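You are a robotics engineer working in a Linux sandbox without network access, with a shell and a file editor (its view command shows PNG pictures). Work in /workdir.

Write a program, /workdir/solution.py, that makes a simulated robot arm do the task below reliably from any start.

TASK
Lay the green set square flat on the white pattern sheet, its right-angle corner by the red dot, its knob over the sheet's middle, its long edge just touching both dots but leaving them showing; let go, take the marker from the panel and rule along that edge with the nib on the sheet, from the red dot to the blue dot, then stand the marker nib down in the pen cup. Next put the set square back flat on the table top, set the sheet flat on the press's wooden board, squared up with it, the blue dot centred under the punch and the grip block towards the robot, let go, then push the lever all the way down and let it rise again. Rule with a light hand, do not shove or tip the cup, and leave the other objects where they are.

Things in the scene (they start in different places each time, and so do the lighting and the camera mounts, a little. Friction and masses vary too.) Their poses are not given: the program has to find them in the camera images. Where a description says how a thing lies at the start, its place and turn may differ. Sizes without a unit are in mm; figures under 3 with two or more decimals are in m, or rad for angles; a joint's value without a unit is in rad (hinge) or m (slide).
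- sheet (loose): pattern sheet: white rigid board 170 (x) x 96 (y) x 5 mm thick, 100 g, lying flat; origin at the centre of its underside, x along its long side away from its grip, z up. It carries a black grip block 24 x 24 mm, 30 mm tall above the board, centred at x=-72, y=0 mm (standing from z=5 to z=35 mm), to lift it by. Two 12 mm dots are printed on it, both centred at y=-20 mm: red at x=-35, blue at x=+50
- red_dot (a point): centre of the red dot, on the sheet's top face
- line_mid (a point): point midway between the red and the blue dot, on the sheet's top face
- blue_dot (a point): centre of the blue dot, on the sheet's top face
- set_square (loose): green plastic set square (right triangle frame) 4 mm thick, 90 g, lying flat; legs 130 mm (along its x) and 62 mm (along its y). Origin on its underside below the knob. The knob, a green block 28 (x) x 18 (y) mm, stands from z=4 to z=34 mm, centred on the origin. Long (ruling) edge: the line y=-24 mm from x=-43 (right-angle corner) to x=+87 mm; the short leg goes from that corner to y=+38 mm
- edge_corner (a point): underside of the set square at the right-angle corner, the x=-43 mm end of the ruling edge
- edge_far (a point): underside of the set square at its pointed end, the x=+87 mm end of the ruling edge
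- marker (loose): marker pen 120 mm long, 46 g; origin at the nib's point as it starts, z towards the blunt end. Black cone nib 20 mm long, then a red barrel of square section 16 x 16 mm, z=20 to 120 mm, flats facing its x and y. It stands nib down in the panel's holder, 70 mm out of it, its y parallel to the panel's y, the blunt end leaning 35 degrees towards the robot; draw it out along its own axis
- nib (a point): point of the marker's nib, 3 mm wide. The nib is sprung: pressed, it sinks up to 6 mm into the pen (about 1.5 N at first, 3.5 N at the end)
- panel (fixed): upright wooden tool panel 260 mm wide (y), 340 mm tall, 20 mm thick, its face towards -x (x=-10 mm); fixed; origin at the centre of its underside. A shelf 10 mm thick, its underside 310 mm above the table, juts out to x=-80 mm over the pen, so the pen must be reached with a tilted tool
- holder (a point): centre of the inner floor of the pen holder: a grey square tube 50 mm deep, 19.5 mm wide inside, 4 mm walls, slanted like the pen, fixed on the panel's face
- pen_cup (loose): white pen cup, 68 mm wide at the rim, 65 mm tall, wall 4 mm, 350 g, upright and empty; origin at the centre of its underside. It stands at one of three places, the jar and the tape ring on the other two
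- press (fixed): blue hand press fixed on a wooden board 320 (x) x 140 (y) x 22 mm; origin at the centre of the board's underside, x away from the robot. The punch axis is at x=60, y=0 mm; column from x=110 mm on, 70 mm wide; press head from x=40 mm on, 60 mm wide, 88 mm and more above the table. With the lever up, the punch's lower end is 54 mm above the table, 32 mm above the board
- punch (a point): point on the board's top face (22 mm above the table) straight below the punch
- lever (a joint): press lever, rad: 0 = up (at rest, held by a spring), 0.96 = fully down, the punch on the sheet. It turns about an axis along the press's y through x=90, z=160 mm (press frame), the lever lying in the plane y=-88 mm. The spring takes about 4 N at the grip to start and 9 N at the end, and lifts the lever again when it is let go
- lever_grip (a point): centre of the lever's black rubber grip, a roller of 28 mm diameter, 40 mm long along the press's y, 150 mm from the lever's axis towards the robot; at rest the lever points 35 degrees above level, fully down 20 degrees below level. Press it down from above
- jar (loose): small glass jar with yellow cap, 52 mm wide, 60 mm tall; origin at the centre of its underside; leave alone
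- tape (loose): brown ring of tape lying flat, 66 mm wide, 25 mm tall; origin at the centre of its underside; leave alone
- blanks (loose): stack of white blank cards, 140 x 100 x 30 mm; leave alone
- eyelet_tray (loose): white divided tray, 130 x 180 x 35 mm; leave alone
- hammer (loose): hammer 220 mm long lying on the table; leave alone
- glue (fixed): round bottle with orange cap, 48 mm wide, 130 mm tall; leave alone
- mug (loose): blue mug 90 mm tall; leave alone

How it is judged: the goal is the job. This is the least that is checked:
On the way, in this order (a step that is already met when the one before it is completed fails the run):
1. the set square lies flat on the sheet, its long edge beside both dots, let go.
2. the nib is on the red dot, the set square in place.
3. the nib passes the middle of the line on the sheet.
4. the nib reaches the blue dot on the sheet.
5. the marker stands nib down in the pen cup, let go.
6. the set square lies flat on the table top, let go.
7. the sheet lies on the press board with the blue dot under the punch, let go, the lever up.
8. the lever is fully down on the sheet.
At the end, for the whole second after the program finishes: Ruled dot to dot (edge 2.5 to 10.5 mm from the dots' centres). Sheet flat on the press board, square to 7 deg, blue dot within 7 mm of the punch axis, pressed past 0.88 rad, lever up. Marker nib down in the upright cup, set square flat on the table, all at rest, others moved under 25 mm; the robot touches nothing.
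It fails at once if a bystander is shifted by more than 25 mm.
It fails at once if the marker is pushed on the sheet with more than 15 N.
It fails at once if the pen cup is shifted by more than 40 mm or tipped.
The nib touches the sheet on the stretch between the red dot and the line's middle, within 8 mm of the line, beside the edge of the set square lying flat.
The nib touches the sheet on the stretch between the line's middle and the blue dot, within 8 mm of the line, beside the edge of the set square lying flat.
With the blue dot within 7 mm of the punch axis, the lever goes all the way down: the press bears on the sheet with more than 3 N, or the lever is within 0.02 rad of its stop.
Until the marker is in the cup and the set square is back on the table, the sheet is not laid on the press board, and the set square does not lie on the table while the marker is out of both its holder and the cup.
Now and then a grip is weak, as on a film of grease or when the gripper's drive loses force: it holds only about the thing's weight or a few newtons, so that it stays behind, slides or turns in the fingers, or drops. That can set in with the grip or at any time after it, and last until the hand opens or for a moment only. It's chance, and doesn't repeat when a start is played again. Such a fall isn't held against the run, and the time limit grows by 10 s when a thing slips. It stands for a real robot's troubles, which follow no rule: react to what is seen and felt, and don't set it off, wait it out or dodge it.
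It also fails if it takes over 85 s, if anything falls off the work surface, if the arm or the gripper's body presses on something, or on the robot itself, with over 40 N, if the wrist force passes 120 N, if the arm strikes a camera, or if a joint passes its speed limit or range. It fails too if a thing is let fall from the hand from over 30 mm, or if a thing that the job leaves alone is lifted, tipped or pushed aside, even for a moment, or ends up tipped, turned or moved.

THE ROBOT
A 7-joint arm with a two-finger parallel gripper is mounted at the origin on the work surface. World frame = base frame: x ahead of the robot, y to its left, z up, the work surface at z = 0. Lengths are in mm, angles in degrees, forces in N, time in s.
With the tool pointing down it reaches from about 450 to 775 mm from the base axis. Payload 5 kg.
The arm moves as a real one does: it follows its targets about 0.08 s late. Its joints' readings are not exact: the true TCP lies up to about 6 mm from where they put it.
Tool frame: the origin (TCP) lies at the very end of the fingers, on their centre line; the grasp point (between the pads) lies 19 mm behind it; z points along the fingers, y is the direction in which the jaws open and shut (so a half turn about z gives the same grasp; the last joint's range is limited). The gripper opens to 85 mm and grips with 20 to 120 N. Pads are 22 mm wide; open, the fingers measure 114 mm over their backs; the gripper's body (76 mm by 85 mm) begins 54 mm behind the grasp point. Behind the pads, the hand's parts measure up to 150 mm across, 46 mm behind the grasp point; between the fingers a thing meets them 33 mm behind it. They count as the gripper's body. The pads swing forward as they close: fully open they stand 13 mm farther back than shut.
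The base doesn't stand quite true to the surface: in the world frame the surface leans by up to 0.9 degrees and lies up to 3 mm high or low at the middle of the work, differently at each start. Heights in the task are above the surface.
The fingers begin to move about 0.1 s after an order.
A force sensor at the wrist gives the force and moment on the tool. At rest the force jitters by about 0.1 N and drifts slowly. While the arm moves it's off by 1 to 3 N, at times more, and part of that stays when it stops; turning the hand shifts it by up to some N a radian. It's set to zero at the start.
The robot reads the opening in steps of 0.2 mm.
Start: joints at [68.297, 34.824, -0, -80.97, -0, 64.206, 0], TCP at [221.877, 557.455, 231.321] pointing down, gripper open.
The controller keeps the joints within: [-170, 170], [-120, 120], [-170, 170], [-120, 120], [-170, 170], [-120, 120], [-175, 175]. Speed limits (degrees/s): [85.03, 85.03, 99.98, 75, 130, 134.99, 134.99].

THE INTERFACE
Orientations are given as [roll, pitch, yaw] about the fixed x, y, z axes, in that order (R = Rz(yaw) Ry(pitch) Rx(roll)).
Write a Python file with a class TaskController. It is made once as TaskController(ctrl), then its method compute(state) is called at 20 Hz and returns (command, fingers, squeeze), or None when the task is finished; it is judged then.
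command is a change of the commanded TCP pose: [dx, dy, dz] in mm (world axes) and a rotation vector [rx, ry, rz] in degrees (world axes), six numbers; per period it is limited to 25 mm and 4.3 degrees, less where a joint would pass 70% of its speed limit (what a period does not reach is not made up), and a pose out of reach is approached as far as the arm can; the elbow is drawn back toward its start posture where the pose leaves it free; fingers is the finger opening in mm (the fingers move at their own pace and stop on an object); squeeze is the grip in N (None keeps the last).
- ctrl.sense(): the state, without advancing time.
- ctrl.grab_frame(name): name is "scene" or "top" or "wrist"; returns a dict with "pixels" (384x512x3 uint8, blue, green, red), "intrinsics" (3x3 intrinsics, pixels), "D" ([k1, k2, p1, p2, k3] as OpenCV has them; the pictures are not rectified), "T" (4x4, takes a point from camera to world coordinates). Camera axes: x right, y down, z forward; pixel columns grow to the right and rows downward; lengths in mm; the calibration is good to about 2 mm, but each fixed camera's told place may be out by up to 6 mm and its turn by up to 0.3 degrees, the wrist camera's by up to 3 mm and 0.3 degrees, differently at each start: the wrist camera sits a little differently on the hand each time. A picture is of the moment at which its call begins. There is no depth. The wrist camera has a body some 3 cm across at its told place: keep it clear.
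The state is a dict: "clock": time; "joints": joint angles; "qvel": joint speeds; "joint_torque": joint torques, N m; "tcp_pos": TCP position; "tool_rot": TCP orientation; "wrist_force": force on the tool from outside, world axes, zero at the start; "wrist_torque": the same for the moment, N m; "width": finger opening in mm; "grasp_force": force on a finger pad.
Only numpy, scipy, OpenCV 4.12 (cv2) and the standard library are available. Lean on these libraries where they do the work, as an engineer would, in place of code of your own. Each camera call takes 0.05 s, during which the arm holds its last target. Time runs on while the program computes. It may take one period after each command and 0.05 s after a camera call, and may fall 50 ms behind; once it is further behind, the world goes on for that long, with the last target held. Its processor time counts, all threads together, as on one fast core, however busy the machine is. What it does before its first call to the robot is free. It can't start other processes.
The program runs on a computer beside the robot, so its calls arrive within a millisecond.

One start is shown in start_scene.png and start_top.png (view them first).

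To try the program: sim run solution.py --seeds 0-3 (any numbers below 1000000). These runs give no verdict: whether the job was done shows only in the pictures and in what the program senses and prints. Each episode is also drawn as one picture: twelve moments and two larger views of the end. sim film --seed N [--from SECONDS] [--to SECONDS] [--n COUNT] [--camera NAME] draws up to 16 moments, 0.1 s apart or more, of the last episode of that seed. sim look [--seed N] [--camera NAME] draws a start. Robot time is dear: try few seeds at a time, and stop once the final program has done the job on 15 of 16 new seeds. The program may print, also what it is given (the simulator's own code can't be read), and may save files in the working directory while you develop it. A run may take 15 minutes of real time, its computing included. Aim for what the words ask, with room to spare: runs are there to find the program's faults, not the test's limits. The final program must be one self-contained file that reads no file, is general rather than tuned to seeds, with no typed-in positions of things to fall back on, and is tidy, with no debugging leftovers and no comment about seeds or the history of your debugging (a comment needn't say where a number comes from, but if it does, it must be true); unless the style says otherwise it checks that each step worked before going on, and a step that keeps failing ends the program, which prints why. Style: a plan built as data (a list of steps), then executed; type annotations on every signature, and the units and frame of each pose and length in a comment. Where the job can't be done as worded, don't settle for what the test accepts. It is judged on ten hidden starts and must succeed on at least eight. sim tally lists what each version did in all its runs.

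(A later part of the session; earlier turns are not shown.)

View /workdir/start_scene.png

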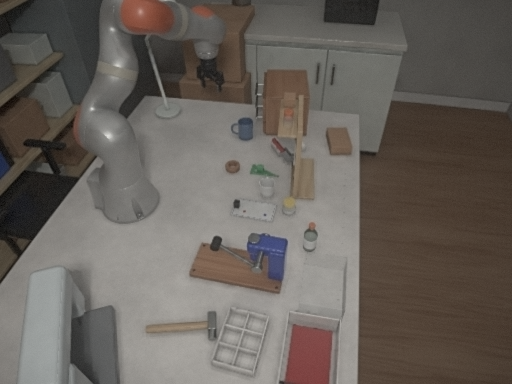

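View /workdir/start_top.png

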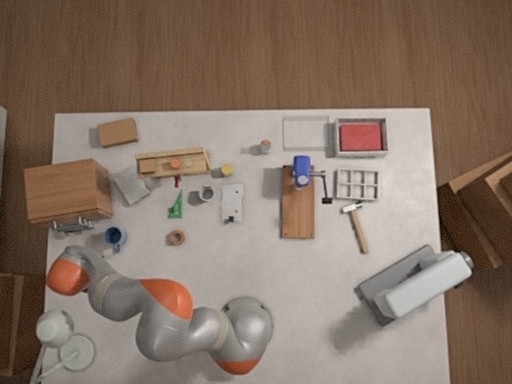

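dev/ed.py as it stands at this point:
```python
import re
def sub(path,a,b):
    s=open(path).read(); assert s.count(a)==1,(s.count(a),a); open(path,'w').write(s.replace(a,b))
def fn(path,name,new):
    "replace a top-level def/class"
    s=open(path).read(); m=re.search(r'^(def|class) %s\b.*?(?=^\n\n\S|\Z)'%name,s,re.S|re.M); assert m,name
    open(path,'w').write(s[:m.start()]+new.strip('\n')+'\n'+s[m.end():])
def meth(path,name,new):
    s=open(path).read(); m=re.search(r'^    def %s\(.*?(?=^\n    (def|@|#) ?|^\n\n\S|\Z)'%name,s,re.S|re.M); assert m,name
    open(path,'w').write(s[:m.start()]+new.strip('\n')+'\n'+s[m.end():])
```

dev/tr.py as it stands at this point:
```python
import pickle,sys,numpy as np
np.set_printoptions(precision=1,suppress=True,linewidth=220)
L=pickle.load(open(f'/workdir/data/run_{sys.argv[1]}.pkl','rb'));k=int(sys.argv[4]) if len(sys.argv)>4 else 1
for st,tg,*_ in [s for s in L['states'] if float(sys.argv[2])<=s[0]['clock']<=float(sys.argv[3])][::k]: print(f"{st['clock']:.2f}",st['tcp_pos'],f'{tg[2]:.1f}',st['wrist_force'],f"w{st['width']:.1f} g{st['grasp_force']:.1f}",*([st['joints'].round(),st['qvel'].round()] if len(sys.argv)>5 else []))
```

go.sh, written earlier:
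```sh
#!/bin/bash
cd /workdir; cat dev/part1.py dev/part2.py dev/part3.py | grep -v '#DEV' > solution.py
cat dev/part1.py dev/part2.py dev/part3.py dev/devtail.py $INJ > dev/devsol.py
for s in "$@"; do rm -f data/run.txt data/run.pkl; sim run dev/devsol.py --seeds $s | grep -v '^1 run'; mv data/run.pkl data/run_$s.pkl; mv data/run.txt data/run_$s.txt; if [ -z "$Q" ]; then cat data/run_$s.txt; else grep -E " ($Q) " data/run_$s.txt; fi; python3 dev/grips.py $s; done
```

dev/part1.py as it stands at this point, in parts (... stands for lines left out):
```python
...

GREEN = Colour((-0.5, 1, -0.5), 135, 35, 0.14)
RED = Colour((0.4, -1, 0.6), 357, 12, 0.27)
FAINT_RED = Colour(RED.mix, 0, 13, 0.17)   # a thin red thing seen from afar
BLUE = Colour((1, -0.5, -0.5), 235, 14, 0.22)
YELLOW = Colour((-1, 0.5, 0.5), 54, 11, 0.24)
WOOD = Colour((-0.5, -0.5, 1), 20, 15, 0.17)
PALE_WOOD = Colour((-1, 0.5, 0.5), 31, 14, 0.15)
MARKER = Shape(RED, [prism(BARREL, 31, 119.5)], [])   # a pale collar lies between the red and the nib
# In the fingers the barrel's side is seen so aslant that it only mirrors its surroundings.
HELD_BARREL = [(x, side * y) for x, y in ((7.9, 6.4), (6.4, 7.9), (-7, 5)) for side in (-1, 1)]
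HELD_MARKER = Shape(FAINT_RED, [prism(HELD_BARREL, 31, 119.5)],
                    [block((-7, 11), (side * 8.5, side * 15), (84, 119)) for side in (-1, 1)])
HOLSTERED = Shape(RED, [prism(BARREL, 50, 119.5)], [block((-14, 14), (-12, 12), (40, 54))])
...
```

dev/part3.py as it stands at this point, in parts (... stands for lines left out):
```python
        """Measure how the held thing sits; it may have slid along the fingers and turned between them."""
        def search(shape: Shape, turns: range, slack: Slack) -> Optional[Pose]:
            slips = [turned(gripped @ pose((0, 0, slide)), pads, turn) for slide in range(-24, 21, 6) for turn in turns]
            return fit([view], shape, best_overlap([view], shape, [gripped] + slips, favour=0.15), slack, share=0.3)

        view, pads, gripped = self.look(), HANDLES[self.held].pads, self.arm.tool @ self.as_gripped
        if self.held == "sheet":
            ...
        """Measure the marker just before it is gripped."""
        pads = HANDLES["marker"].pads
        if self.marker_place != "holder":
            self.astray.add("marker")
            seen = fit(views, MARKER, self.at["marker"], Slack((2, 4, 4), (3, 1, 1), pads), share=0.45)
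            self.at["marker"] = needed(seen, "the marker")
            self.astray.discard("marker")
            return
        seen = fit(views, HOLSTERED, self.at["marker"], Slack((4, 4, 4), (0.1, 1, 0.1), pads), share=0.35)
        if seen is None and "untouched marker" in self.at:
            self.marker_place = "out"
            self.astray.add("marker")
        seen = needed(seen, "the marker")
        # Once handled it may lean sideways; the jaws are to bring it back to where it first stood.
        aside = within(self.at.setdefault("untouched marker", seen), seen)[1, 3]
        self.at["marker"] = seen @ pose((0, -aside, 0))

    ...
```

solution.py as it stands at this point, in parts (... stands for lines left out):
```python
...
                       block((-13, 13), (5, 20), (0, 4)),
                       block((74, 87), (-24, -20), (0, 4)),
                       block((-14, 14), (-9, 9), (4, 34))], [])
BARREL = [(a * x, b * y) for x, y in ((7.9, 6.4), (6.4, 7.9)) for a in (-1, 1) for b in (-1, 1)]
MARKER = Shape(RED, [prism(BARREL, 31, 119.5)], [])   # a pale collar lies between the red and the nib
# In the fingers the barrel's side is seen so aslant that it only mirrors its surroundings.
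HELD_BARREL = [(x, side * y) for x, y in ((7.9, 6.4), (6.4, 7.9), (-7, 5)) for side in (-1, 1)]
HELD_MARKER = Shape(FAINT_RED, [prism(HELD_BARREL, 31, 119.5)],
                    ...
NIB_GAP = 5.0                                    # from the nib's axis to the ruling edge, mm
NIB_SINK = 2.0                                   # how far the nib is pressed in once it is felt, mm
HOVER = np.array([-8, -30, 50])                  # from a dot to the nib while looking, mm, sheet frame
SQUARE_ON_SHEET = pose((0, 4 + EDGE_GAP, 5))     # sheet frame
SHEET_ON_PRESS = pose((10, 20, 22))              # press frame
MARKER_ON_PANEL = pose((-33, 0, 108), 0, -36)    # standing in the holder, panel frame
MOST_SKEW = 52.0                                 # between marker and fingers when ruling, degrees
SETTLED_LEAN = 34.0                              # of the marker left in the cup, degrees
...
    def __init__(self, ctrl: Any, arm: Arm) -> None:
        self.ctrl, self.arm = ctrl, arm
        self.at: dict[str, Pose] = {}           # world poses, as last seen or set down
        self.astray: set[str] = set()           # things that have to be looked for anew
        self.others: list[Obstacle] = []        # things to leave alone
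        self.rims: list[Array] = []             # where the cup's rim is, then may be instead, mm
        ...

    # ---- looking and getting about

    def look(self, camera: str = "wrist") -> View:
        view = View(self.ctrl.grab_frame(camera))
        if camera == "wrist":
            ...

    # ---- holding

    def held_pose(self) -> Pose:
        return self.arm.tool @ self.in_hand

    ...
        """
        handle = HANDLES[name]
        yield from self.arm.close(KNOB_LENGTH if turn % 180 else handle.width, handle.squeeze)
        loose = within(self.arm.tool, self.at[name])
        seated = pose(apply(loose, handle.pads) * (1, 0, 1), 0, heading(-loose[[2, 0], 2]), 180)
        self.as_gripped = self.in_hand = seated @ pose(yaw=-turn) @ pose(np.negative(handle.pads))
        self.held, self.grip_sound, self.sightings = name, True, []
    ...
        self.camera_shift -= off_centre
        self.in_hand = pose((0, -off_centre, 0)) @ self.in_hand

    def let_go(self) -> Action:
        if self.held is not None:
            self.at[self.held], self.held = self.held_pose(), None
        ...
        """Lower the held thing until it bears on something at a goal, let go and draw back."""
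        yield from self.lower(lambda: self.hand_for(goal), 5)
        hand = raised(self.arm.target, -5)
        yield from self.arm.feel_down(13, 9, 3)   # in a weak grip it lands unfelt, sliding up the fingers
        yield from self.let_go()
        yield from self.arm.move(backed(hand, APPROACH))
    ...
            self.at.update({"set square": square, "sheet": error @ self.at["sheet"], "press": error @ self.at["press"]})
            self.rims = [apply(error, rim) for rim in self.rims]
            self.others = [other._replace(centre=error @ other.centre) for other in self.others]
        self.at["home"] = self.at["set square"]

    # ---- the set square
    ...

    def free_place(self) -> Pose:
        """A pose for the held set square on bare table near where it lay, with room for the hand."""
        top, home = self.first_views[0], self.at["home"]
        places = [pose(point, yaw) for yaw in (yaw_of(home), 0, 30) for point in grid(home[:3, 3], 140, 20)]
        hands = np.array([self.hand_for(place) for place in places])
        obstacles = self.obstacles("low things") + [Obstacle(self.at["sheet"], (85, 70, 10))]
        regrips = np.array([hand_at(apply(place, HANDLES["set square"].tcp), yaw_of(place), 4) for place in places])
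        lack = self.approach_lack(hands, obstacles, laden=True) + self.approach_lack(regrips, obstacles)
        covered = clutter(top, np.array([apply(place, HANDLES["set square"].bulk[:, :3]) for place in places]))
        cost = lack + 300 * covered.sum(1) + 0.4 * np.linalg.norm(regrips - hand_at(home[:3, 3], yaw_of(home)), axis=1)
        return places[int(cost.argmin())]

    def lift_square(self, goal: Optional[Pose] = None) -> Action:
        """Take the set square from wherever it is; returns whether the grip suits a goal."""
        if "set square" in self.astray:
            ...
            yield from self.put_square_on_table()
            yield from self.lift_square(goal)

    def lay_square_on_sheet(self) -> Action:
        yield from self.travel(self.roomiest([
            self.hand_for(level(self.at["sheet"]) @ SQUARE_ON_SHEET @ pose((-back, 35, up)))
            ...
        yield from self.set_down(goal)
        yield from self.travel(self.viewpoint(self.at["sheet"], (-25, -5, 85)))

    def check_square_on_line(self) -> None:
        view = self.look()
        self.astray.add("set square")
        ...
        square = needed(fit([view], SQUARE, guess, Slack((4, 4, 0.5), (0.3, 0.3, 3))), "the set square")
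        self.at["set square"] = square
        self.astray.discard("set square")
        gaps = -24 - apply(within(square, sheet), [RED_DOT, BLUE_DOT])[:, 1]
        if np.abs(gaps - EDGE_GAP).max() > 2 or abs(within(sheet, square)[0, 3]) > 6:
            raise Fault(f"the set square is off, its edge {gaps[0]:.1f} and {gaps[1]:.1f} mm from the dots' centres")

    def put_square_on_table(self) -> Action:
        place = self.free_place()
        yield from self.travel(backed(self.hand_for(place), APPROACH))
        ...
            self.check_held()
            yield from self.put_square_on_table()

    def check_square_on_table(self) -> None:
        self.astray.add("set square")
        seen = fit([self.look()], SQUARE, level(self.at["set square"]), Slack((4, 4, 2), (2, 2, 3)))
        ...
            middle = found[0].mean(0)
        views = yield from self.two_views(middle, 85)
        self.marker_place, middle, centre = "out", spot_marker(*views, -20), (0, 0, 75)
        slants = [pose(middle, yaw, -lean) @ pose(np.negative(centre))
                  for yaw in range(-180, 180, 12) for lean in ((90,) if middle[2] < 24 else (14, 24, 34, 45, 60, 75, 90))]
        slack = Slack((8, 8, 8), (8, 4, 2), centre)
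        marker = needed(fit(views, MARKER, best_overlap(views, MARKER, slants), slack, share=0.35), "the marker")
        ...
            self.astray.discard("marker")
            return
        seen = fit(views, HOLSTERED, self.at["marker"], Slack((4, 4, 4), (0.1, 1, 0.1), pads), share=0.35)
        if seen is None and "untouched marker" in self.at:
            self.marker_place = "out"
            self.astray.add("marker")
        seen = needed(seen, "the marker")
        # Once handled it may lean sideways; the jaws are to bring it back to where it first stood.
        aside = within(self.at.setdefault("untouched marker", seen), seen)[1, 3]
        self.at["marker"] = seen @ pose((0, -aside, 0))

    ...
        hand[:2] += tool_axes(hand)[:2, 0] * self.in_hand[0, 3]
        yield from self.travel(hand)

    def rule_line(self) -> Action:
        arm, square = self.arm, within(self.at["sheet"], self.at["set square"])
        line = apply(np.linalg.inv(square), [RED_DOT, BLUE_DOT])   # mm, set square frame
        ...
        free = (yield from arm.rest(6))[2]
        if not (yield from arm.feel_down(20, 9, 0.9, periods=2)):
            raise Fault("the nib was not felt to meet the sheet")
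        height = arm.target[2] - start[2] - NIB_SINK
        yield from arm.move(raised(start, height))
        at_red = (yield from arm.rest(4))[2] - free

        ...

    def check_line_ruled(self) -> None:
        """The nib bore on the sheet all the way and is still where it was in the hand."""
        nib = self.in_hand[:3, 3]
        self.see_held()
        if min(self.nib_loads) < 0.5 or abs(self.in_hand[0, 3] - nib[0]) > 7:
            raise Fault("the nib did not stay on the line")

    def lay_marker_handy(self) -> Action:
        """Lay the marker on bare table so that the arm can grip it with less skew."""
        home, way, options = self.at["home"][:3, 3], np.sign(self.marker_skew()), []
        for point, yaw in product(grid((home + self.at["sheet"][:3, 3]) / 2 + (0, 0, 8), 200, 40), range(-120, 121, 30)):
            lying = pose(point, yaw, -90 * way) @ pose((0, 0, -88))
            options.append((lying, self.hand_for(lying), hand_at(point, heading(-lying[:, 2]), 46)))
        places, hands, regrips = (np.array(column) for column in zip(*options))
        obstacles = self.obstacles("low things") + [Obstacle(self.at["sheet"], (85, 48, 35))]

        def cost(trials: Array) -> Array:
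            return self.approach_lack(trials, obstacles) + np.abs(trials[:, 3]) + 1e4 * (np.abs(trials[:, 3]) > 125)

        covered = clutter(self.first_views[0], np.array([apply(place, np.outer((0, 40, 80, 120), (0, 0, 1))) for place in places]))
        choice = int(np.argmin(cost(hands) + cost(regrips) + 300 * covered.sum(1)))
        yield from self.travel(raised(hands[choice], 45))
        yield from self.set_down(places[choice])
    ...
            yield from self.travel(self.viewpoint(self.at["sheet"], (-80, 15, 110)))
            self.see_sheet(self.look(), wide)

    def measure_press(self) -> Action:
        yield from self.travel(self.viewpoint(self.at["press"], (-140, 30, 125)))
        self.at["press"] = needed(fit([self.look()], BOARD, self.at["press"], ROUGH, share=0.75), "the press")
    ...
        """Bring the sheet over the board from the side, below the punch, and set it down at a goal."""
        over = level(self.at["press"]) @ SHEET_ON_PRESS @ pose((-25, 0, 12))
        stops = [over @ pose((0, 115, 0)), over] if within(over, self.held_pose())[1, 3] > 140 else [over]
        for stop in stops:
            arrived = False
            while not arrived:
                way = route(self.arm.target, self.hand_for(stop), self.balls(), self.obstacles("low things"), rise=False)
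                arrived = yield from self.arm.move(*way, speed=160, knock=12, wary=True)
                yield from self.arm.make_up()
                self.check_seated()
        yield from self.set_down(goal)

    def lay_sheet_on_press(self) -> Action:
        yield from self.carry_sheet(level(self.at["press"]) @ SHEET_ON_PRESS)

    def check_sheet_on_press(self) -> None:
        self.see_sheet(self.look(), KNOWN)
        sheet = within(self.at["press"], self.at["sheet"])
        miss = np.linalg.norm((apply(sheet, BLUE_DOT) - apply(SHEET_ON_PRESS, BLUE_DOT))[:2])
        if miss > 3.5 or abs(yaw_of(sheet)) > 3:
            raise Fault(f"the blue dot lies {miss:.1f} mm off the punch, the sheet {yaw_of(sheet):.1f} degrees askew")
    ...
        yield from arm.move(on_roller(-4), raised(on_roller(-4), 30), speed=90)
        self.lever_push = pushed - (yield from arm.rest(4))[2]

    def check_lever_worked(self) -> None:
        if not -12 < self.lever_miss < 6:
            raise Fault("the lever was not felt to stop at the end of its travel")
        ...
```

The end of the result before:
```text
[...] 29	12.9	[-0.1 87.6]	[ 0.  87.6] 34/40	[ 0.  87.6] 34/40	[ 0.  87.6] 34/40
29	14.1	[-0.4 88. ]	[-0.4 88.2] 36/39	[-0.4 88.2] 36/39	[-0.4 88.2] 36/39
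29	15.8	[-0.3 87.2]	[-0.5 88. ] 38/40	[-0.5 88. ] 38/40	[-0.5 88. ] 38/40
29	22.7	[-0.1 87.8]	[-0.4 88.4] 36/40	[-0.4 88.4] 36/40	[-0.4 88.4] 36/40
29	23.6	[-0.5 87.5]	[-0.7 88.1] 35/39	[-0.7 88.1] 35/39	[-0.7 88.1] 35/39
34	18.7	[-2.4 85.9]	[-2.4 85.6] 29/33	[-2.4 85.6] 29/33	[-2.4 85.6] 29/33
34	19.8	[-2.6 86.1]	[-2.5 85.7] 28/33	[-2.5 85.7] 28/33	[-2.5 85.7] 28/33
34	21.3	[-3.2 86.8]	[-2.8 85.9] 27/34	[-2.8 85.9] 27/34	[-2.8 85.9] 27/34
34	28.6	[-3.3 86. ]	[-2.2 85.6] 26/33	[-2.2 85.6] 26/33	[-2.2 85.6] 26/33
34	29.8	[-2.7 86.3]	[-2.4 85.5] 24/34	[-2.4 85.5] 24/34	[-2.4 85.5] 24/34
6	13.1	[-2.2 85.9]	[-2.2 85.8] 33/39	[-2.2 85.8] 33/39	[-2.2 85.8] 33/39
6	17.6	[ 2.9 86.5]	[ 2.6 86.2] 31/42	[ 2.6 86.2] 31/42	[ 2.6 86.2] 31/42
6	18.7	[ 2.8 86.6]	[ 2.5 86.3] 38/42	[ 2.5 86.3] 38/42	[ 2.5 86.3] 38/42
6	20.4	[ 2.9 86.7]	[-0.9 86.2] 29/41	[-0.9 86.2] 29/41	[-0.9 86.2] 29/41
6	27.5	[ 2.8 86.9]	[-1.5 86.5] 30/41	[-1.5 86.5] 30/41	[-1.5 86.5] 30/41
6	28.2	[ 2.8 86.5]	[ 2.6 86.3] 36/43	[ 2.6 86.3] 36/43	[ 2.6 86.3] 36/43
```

```bash
cd /workdir/dev && python3 - <<'E'
from ed import *
sub('part1.py','''FAINT_RED = Colour(RED.mix, 0, 13, 0.17)   # a thin red thing seen from afar
''','''FAINT_RED = Colour(RED.mix, 0, 13, 0.17)   # a thin red thing seen from afar
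GLOSSY_RED = Colour(RED.mix, 0, 16, 0.07)  # red under the mirror image of something white
''')
sub('part1.py','HELD_MARKER = Shape(FAINT_RED','HELD_MARKER = Shape(GLOSSY_RED')
sub('part3.py','''            return fit([view], shape, best_overlap([view], shape, [gripped] + slips, favour=0.15), slack, share=0.3)
''','''            rough = best_overlap([view], shape, [gripped] + slips, favour=0.15)
            fitted = fit([view], shape, rough, slack, share=0.3)
            blurred_but_unmoved = fitted is None and rough is gripped and self.sightings
            return self.held_pose() if blurred_but_unmoved else fitted
''')
sub('part3.py','''            self.astray.add("marker")
            seen = fit(views, MARKER, self.at["marker"], Slack((2, 4, 4), (3, 1, 1), pads), share=0.45)
            self.at["marker"] = needed(seen, "the marker")
''','''            self.astray.add("marker")
            seen = fit(views, MARKER, self.at["marker"], Slack((2, 4, 4), (3, 1, 1), pads), share=0.45)
            if seen is not None or self.marker_place == "out":   # else behind the cup's wall, but just seen from above
                self.at["marker"] = needed(seen, "the marker")
''')
E
sed -n 14,22p ../data/run_100.txt; python3 tr.py 100 6.2 8.0 1
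```

```text
4.39 step lay the set square on the sheet
5.84 fit SQUARE [488.3  46.6  96.1   0.    0.    3.9] 85 152
5.84 held set square [-0.   0.1 -1. ] -0.2 [-4.6 -0.1 13.4]
5.84 dots [494.    1.3   2.7   0.1   0.    2.5] [-0.   0.  -0.1 -0.  21.   0.2]
7.94 touch [0.  0.  0.4 0.  0.  0. ]
9.29 dots [494.7   0.5   3.7   0.2   0.1   2.6] [-0.2 -0.  -0.   0.  34.   0.3]
9.29 fit SQUARE [493.8  11.    9.1   0.    0.1   2.4] 124 131
9.29 gaps [6.6 6.3] [-0.5 10.5  5.4]
9.29 step take the marker
6.24 [493.9  20.9 104.3] 102.7 [-0.2 -0.1  0.3] w17.4 g27.3
6.29 [494.6  15.5 103.1] 102.1 [-1.1 -1.3 -0.1] w17.4 g27.3
6.34 [495.   12.4 102.4] 102.1 [-0.5 -1.5 -1. ] w17.4 g27.3
6.39 [495.2  11.4 102.1] 102.1 [-0.9 -0.2 -1. ] w17.4 g27.3
6.44 [495.3  11.2 101.9] 100.9 [-1.1  0.5 -0.3] w17.4 g27.3
6.49 [495.4  11.3 100.9] 98.4 [-0.9  0.7  0.7] w17.4 g27.3
6.54 [495.4  11.3  98.8] 94.6 [-1.1 -0.3  0.2] w17.4 g27.3
6.59 [495.4  11.3  95.4] 89.6 [-0.7 -0.7  0.3] w17.4 g27.3
6.64 [495.5  11.3  90.8] 83.3 [-0.3  0.2  0.9] w17.4 g27.3
6.69 [495.5  11.3  85.1] 77.0 [-0.2  1.  -0.1] w17.4 g27.3
6.74 [495.4  11.3  78.9] 70.7 [-0.7 -0.1 -0.8] w17.4 g27.3
6.79 [495.4  11.3  72.7] 64.5 [-1.4  0.4 -1.2] w17.4 g27.3
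6.84 [495.3  11.3  66.4] 58.2 [-0.6  1.2 -1.2] w17.4 g27.3
6.89 [495.3  11.3  60.1] 51.9 [-2.3  0.7 -0.2] w17.4 g27.3
6.94 [495.3  11.3  53.8] 45.6 [-1.4  0.4 -0.2] w17.4 g27.3
6.99 [495.3  11.3  47.5] 39.3 [0.2 0.5 0.4] w17.4 g27.3
7.04 [495.3  11.3  41.4] 34.3 [-1.   0.4 -1.9] w17.4 g27.3
7.09 [495.2  11.3  36.1] 30.5 [-0.4  0.2 -2.9] w17.4 g27.3
7.14 [495.2  11.3  31.9] 28.0 [-1.3  0.2 -2. ] w17.4 g27.3
7.19 [495.2  11.3  29.1] 26.8 [-0.9  0.5 -1.5] w17.4 g27.3
7.24 [495.1  11.3  27.4] 26.8 [-1.  -0.1 -1.4] w17.4 g27.3
7.29 [495.1  11.3  26.8] 26.8 [-0.8  0.2 -1.1] w17.4 g27.3
7.34 [495.3  11.3  26.7] 26.3 [-0.8  0.6 -0.9] w17.4 g27.3
7.39 [495.3  11.3  26.4] 25.9 [-1.1  0.6 -0.9] w17.4 g27.3
7.44 [495.3  11.3  26. ] 25.4 [-0.9  0.5 -0.9] w17.4 g27.3
7.49 [495.3  11.3  25.5] 25.0 [-0.9  0.6 -0.7] w17.4 g27.3
7.54 [495.3  11.3  25.1] 24.5 [-0.9  0.6 -0.6] w17.4 g27.3
7.59 [495.3  11.3  24.6] 24.1 [-0.9  0.4 -0.6] w17.4 g27.3
7.64 [495.3  11.3  24.2] 23.6 [-1.1  0.2 -0.6] w17.4 g27.3
7.69 [495.2  11.3  23.7] 23.2 [-1.   0.3 -0.9] w17.4 g27.3
7.74 [495.3  11.3  23.3] 22.7 [-0.7  0.3 -0.8] w17.4 g27.3
7.79 [495.3  11.3  22.9] 22.3 [-0.8  0.4 -0.8] w17.4 g27.3
7.84 [495.3  11.3  22.4] 21.9 [-2.2  0.3  1.3] w17.4 g27.6
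7.89 [495.3  11.3  22.1] 21.4 [-16.9  -0.2  45.5] w17.4 g33.6
7.94 [495.3  11.3  22.2] 22.1 [-18.2  -0.3  47.4] w17.4 g34.2
7.99 [495.3  11.3  22.3] 22.1 [-8.5  0.1 16.1] w17.4 g29.8
```

```bash
cd /workdir/dev && python3 - <<'E'
from ed import *
meth('part3.py','lower','''
    def carry(self, way: Callable[[], Sequence[Hand]], speed: float, knock: float) -> Action:
        """Take the held thing along a way (mm/s, N); if the grip falters, measure it and plan the way anew."""
        for _ in range(5):
            if (yield from self.arm.move(*way(), speed=speed, knock=knock, wary=True)):
                return
            note("falter")  #DEV
            self.check_seated()
        raise Fault(f"the grip on the {self.held} keeps faltering")

    def lower(self, aim: Callable[[], Hand], *heights: float) -> Action:
        """Bring the held thing down through heights (mm) above an aim."""
        yield from self.carry(lambda: [raised(aim(), up) for up in heights], speed=130, knock=8)
''')
sub('part3.py','feel_down(13, 9, 3)','feel_down(13, 6, 3)')
sub('part3.py','''        for stop in stops:
            arrived = False
            while not arrived:
                way = route(self.arm.target, self.hand_for(stop), self.balls(), self.obstacles("low things"), rise=False)
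                arrived = yield from self.arm.move(*way, speed=160, knock=12, wary=True)
                yield from self.arm.make_up()
                self.check_seated()
''','''        obstacles = self.obstacles("low things")
        for stop in stops:
            yield from self.carry(
                lambda: route(self.arm.target, self.hand_for(stop), self.balls(), obstacles, rise=False),
                speed=160, knock=12)
            yield from self.arm.make_up()
            self.check_seated()
''')
E
Q='FAULT|falter|gaps|punch|nib|nibshift|lever|held marker' ./go.sh 100 104; cd ..; awk 'length>120{print FILENAME":"FNR": "$0}' dev/part?.py | grep -v '#DEV'; python3 -m pyflakes solution.py; cat dev/grips.py
```

```text
seed 100: ran (54.13 s, 0.33 s of it while the program computed)
  peaks (forces smoothed over 0.04 s; joint_speed as a share of its limit): {'wrist_N': 28.59, 'joint_speed': 0.59}
  printed:
    Done.
    gaps cam (21, 12.5, (40, 133, 5)) body (21, 8.5, (0, 0, 65.0))
seed 100 drawn, picture: /workdir/pics/film_77_100.png
9.52 gaps [6.6 6.3] [-0.4 10.5  5.3]
13.47 held marker [-0.4 -0.   0.2] 2.2 [-4.5  0.  87.8]
14.57 held marker [-0.4 -0.   0.2] 2.2 [-4.5  0.  87.8]
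16.32 held marker [-0.4 -0.   0.2] 2.2 [-4.5  0.  87.8]
16.32 gaps [6.8 6.3] [-0.6 10.6  5.1]
23.07 nib [2.1 2.5 2.1 1.8] 3.3
23.57 nibshift [0. 0. 0.]
45.58 punch [59.6  0.1 28.1] -0.0
52.77 lever -0.8 [-16.1   4.3  23.3] 10.0
grips: 3.8-8.2s F27..31 w17.4..17.4 | 13.0-26.8s F52..52 w15.3..15.3 | 30.2-35.2s F27..29 w17.4..17.4 | 40.5-44.8s F31..33 w23.4..23.4
seed 104: ran (58.97 s, 0.32 s of it while the program computed)
  peaks (forces smoothed over 0.04 s; joint_speed as a share of its limit): {'wrist_N': 31.51, 'joint_speed': 0.64}
  printed:
    13.6 s, take the marker: the grip on the marker has gone weak
    Done.
    gaps cam (21, 12.0, (40, 133, 5)) body (19, 40.2, (20, 14, 38))
seed 104 drawn, picture: /workdir/pics/film_78_104.png
9.14 gaps [6.8 6.6] [-0.4 10.7  5.3]
12.94 held marker [-0.8 -0.   1.5] 1.1 [-2.8  0.1 86.5]
13.59 FAULT the grip on the marker has gone weak
17.49 held marker [-0.6 -0.   1.2] -0.2 [-0.3  0.1 86.8]
18.59 held marker [-0.6 -0.   1.2] -0.2 [-0.3  0.1 86.8]
20.24 held marker [-0.7 -0.   0.9] -0.1 [-0.6  0.1 87.1]
20.24 gaps [6.7 6.4] [-0.6 10.6  5.2]
26.94 nib [2.1 2.2 2.2 2.2] 3.1
27.44 nibshift [0. 0. 0.]
50.17 punch [59.9 -0.3 27.8] -0.1
57.62 lever -2.5 [-15.8   3.5  25.9] 10.2
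grips: 3.8-7.9s F27..30 w17.4..17.4 | 12.5-13.7s F15..52 w15.3..15.8 | 17.0-31.2s F52..52 w15.1..15.1 | 34.7-39.7s F28..28 w17.4..17.4 | 45.0-49.4s F31..34 w23.4..23.4
dev/part3.py:30:         [(x, -23, 2, 2) for x in np.linspace(-42, 86, 6)] + [(45, -4, 2, 2), (10, 18, 2, 2), (-42, 37, 2, 2), (-42, 7, 2, 2)])),
dev/part3.py:266:         grasps = {turn: self.block_grasps(name, self.at[name], turn) for turn in ((0,) if name == "sheet" else (0, 90, -90))}
dev/part3.py:430:         return lean_of(square) < 5 and square[2, 3] < 12 and apply(square, HANDLES["set square"].bulk[:, :3])[:, 1].min() > 60
dev/part3.py:476:                   for yaw in range(-180, 180, 12) for lean in ((90,) if middle[2] < 24 else (14, 24, 34, 45, 60, 75, 90))]
dev/part3.py:494:         lack = self.approach_lack(hands, self.obstacles("low things", "marker", *(["cup"] if lean < 50 else [])) + blocks)
dev/part3.py:628:         for point, yaw in product(grid((home + self.at["sheet"][:3, 3]) / 2 + (0, 0, 8), 200, 40), range(-120, 121, 30)):
dev/part3.py:637:         covered = clutter(self.first_views[0], np.array([apply(place, np.outer((0, 40, 80, 120), (0, 0, 1))) for place in places]))
dev/part3.py:747:             yield from self.arm.move(raised(self.arm.target, max(goal[2, 3] - self.at["sheet"][2, 3], 0) + 12), speed=120)
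import pickle,sys,numpy as np,itertools,shutil,time
L=pickle.load(open(f'/workdir/data/run_{sys.argv[1]}.pkl','rb'))
o=[]
for w,g in itertools.groupby(L['states'],key=lambda s:s[2]):
    g=list(g)
    if w: F=[s[0]['grasp_force'] for s in g]; W=[s[0]['width'] for s in g]; o.append(f"{g[0][0]['clock']:.1f}-{g[-1][0]['clock']:.1f}s F{min(F):.0f}..{max(F):.0f} w{min(W):.1f}..{max(W):.1f}")
print('grips:',' | '.join(o))
```

```bash
cd /workdir/dev && python3 - <<'E'
from ed import *
p='part3.py'
sub(p,'''        [(x, -23, 2, 2) for x in np.linspace(-42, 86, 6)] + [(45, -4, 2, 2), (10, 18, 2, 2), (-42, 37, 2, 2), (-42, 7, 2, 2)])),''',
'''        [(x, -23, 2, 2) for x in np.linspace(-42, 86, 6)]
        + [(45, -4, 2, 2), (10, 18, 2, 2), (-42, 37, 2, 2), (-42, 7, 2, 2)])),''')
sub(p,'''        grasps = {turn: self.block_grasps(name, self.at[name], turn) for turn in ((0,) if name == "sheet" else (0, 90, -90))}''',
'''        turns = (0,) if name == "sheet" else (0, 90, -90)
        grasps = {turn: self.block_grasps(name, self.at[name], turn) for turn in turns}''')
sub(p,'''        return lean_of(square) < 5 and square[2, 3] < 12 and apply(square, HANDLES["set square"].bulk[:, :3])[:, 1].min() > 60''',
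'''        edge = apply(square, HANDLES["set square"].bulk[:, :3])   # mm, sheet frame
        return lean_of(square) < 5 and square[2, 3] < 12 and edge[:, 1].min() > 60''')
sub(p,'''        slants = [pose(middle, yaw, -lean) @ pose(np.negative(centre))
                  for yaw in range(-180, 180, 12) for lean in ((90,) if middle[2] < 24 else (14, 24, 34, 45, 60, 75, 90))]''',
'''        leans = (90,) if middle[2] < 24 else (14, 24, 34, 45, 60, 75, 90)
        slants = [pose(middle, yaw, -lean) @ pose(np.negative(centre))
                  for yaw in range(-180, 180, 12) for lean in leans]''')
sub(p,'''        lack = self.approach_lack(hands, self.obstacles("low things", "marker", *(["cup"] if lean < 50 else [])) + blocks)''',
'''        ignored = ["low things", "marker"] + (["cup"] if lean < 50 else [])
        lack = self.approach_lack(hands, self.obstacles(*ignored) + blocks)''')
sub(p,'''        home, way, options = self.at["home"][:3, 3], np.sign(self.marker_skew()), []
        for point, yaw in product(grid((home + self.at["sheet"][:3, 3]) / 2 + (0, 0, 8), 200, 40), range(-120, 121, 30)):''',
'''        between = (self.at["home"] + self.at["sheet"])[:3, 3] / 2
        way, options = np.sign(self.marker_skew()), []
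        for point, yaw in product(grid(between + (0, 0, 8), 200, 40), range(-120, 121, 30)):''')
sub(p,'''        covered = clutter(self.first_views[0], np.array([apply(place, np.outer((0, 40, 80, 120), (0, 0, 1))) for place in places]))''',
'''        axis = [(0, 0, z) for z in (0, 40, 80, 120)]   # mm, marker frame
        covered = clutter(self.first_views[0], np.array([apply(place, axis) for place in places]))''')
sub(p,'''            yield from self.arm.move(raised(self.arm.target, max(goal[2, 3] - self.at["sheet"][2, 3], 0) + 12), speed=120)''',
'''            rise = max(goal[2, 3] - self.at["sheet"][2, 3], 0) + 12   # mm
            yield from self.arm.move(raised(self.arm.target, rise), speed=120)''')
# named attributes in place of pseudo entries
sub(p,'''        self.astray: set[str]''','''        self.first_at: dict[str, Pose] = {}     # world poses of things before they were touched
        self.astray: set[str]''')
s=open(p).read()
s=s.replace('self.at["home"]','self.first_at["set square"]').replace('"untouched marker" in self.at','"marker" in self.first_at').replace('self.at.setdefault("untouched marker", seen)','self.first_at.setdefault("marker", seen)')
open(p,'w').write(s)
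def doc(sig,text): sub(p,sig+'\n',sig+'\n        """'+text+'"""\n')
doc('    def look(self, camera: str = "wrist") -> View:','A new picture.')
doc('    def held_pose(self) -> Pose:','World pose of the held thing.')
doc('    def let_go(self) -> Action:','Open the fingers and remember where the held thing was left.')
doc('    def lay_square_on_sheet(self) -> Action:','Measure the sheet past the held set square, lay that beside the dots and rise for a look.')
doc('    def check_square_on_line(self) -> None:','Both dots show, the ruling edge just touches them and the knob is over the middle.')
doc('    def put_square_on_table(self) -> Action:','Lay the held set square on bare table.')
doc('    def check_square_on_table(self) -> None:','The set square is seen flat on the table.')
doc('    def rule_line(self) -> Action:','Feel the nib onto the red dot and draw it, riding on its spring, along the edge to the blue dot.')
doc('    def measure_press(self) -> Action:',"Fit the board's outline from close by; the punch and the lever follow from it.")
doc('    def lay_sheet_on_press(self) -> Action:','Set the held sheet down square on the board, the blue dot under the punch.')
doc('    def check_sheet_on_press(self) -> None:','The sheet is seen square on the board, the blue dot under the punch.')
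doc('    def check_lever_worked(self) -> None:','The lever stopped at the height of its lowest point and pushed the fingers back up.')
sub(p,'SQUARE_ON_SHEET = pose((0, 4 + EDGE_GAP, 5))     # sheet frame','SQUARE_ON_SHEET = pose((0, 4 + EDGE_GAP, 5))     # mm, sheet frame')
sub(p,'SHEET_ON_PRESS = pose((10, 20, 22))              # press frame','SHEET_ON_PRESS = pose((10, 20, 22))              # mm, press frame')
sub(p,'# standing in the holder, panel frame','# standing in the holder, mm and degrees, panel frame')
sub(p,'''        sheet = within(self.at["press"], self.at["sheet"])
''','''        sheet = within(self.at["press"], self.at["sheet"])   # press frame
''')
sub(p,'''        loose = within(self.arm.tool, self.at[name])
''','''        loose = within(self.arm.tool, self.at[name])   # tool frame
''')
sub(p,'''        nib = self.in_hand[:3, 3]
''','''        nib = self.in_hand[:3, 3]   # mm, tool frame
''')
sub(p,'''        gaps = -24 - apply(within(square, sheet), [RED_DOT, BLUE_DOT])[:, 1]
''','''        gaps = -24 - apply(within(square, sheet), [RED_DOT, BLUE_DOT])[:, 1]   # edge to dots' centres, mm
''')
sub(p,'''        height = arm.target[2] - start[2] - NIB_SINK
''','''        height = arm.target[2] - start[2] - NIB_SINK   # of the felt line above the seen one, mm
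''')
q='part1.py'
sub(q,'''BARREL = [(a * x, b * y) for x, y in ((7.9, 6.4), (6.4, 7.9)) for a in (-1, 1) for b in (-1, 1)]
''','''BARREL = [(a * x, b * y) for x, y in ((7.9, 6.4), (6.4, 7.9))
          for a in (-1, 1) for b in (-1, 1)]   # its section, mm, marker frame
''')
E
./go.sh; cd ..; awk 'length>120{print FNR": "$0}' solution.py; python3 -m pyflakes solution.py; grep -nE 'note\(|DEV|seed' solution.py; python3 - <<'E'
import ast,re
s=open('solution.py').read(); t=ast.parse(s)
for n in ast.walk(t):
    if isinstance(n,ast.FunctionDef):
        if n.returns is None or any(a.annotation is None and a.arg!='self' for a in n.args.args+n.args.kwonlyargs+([n.args.vararg] if n.args.vararg else [])): print('annot',n.name)
        if len(re.findall(r'\b'+n.name+r'\b',s))<2: print('unused',n.name)
for n in t.body:
    if isinstance(n,ast.Assign):
        for m in ast.walk(n.targets[0]):
            if isinstance(m,ast.Name) and len(re.findall(r'\b'+m.id+r'\b',s))<2: print('unused',m.id)
E
grep -n -B3 -A1 '^# -----' solution.py | grep -c . ; grep -n -B3 -- '- clearance$\|- the job$' solution.py; sim run solution.py --seeds 200-203
```

```text
unused compute
41
520-    return [place for _, place in sorted(rivals, key=lambda rival: -rival[0])]
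521-
522-
523:# --------------------------------------------------------------------------------- clearance
--
783-            yield from self.step(self.target)
784-
785-
786:# ----------------------------------------------------------------------------------- the job
seed 200: ran (52.02 s, 0.32 s of it while the program computed)
  peaks (forces smoothed over 0.04 s; joint_speed as a share of its limit): {'wrist_N': 33.02, 'joint_speed': 0.61}
  printed:
    Done.
seed 201: ran (54.48 s, 0.28 s of it while the program computed)
  peaks (forces smoothed over 0.04 s; joint_speed as a share of its limit): {'wrist_N': 29.49, 'joint_speed': 0.64}
  printed:
    Done.
seed 202: ran (64.8 s, 0.45 s of it while the program computed)
  peaks (forces smoothed over 0.04 s; joint_speed as a share of its limit): {'wrist_N': 27.39, 'joint_speed': 0.63}
  printed:
    30.6 s, put the set square back: the grip on the set square has gone weak
    48.6 s, take the sheet: it slipped out of the fingers
    Done.
seed 203: ran (64.92 s, 0.37 s of it while the program computed)
  peaks (forces smoothed over 0.04 s; joint_speed as a share of its limit): {'wrist_N': 32.54, 'joint_speed': 0.66}
  printed:
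    50.1 s, lay the sheet on the press: the sheet has slid 2 mm and turned 5 degrees in the fingers
    Done.
seed 200 drawn, picture: /workdir/pics/film_82_200.png
seed 201 drawn, picture: /workdir/pics/film_82_201.png
seed 202 drawn, picture: /workdir/pics/film_82_202.png
seed 203 drawn, picture: /workdir/pics/film_82_203.png
4 run
```

View /workdir/pics/film_82_200.png

View /workdir/pics/film_82_201.png

View /workdir/pics/film_82_202.png

View /workdir/pics/film_82_203.png

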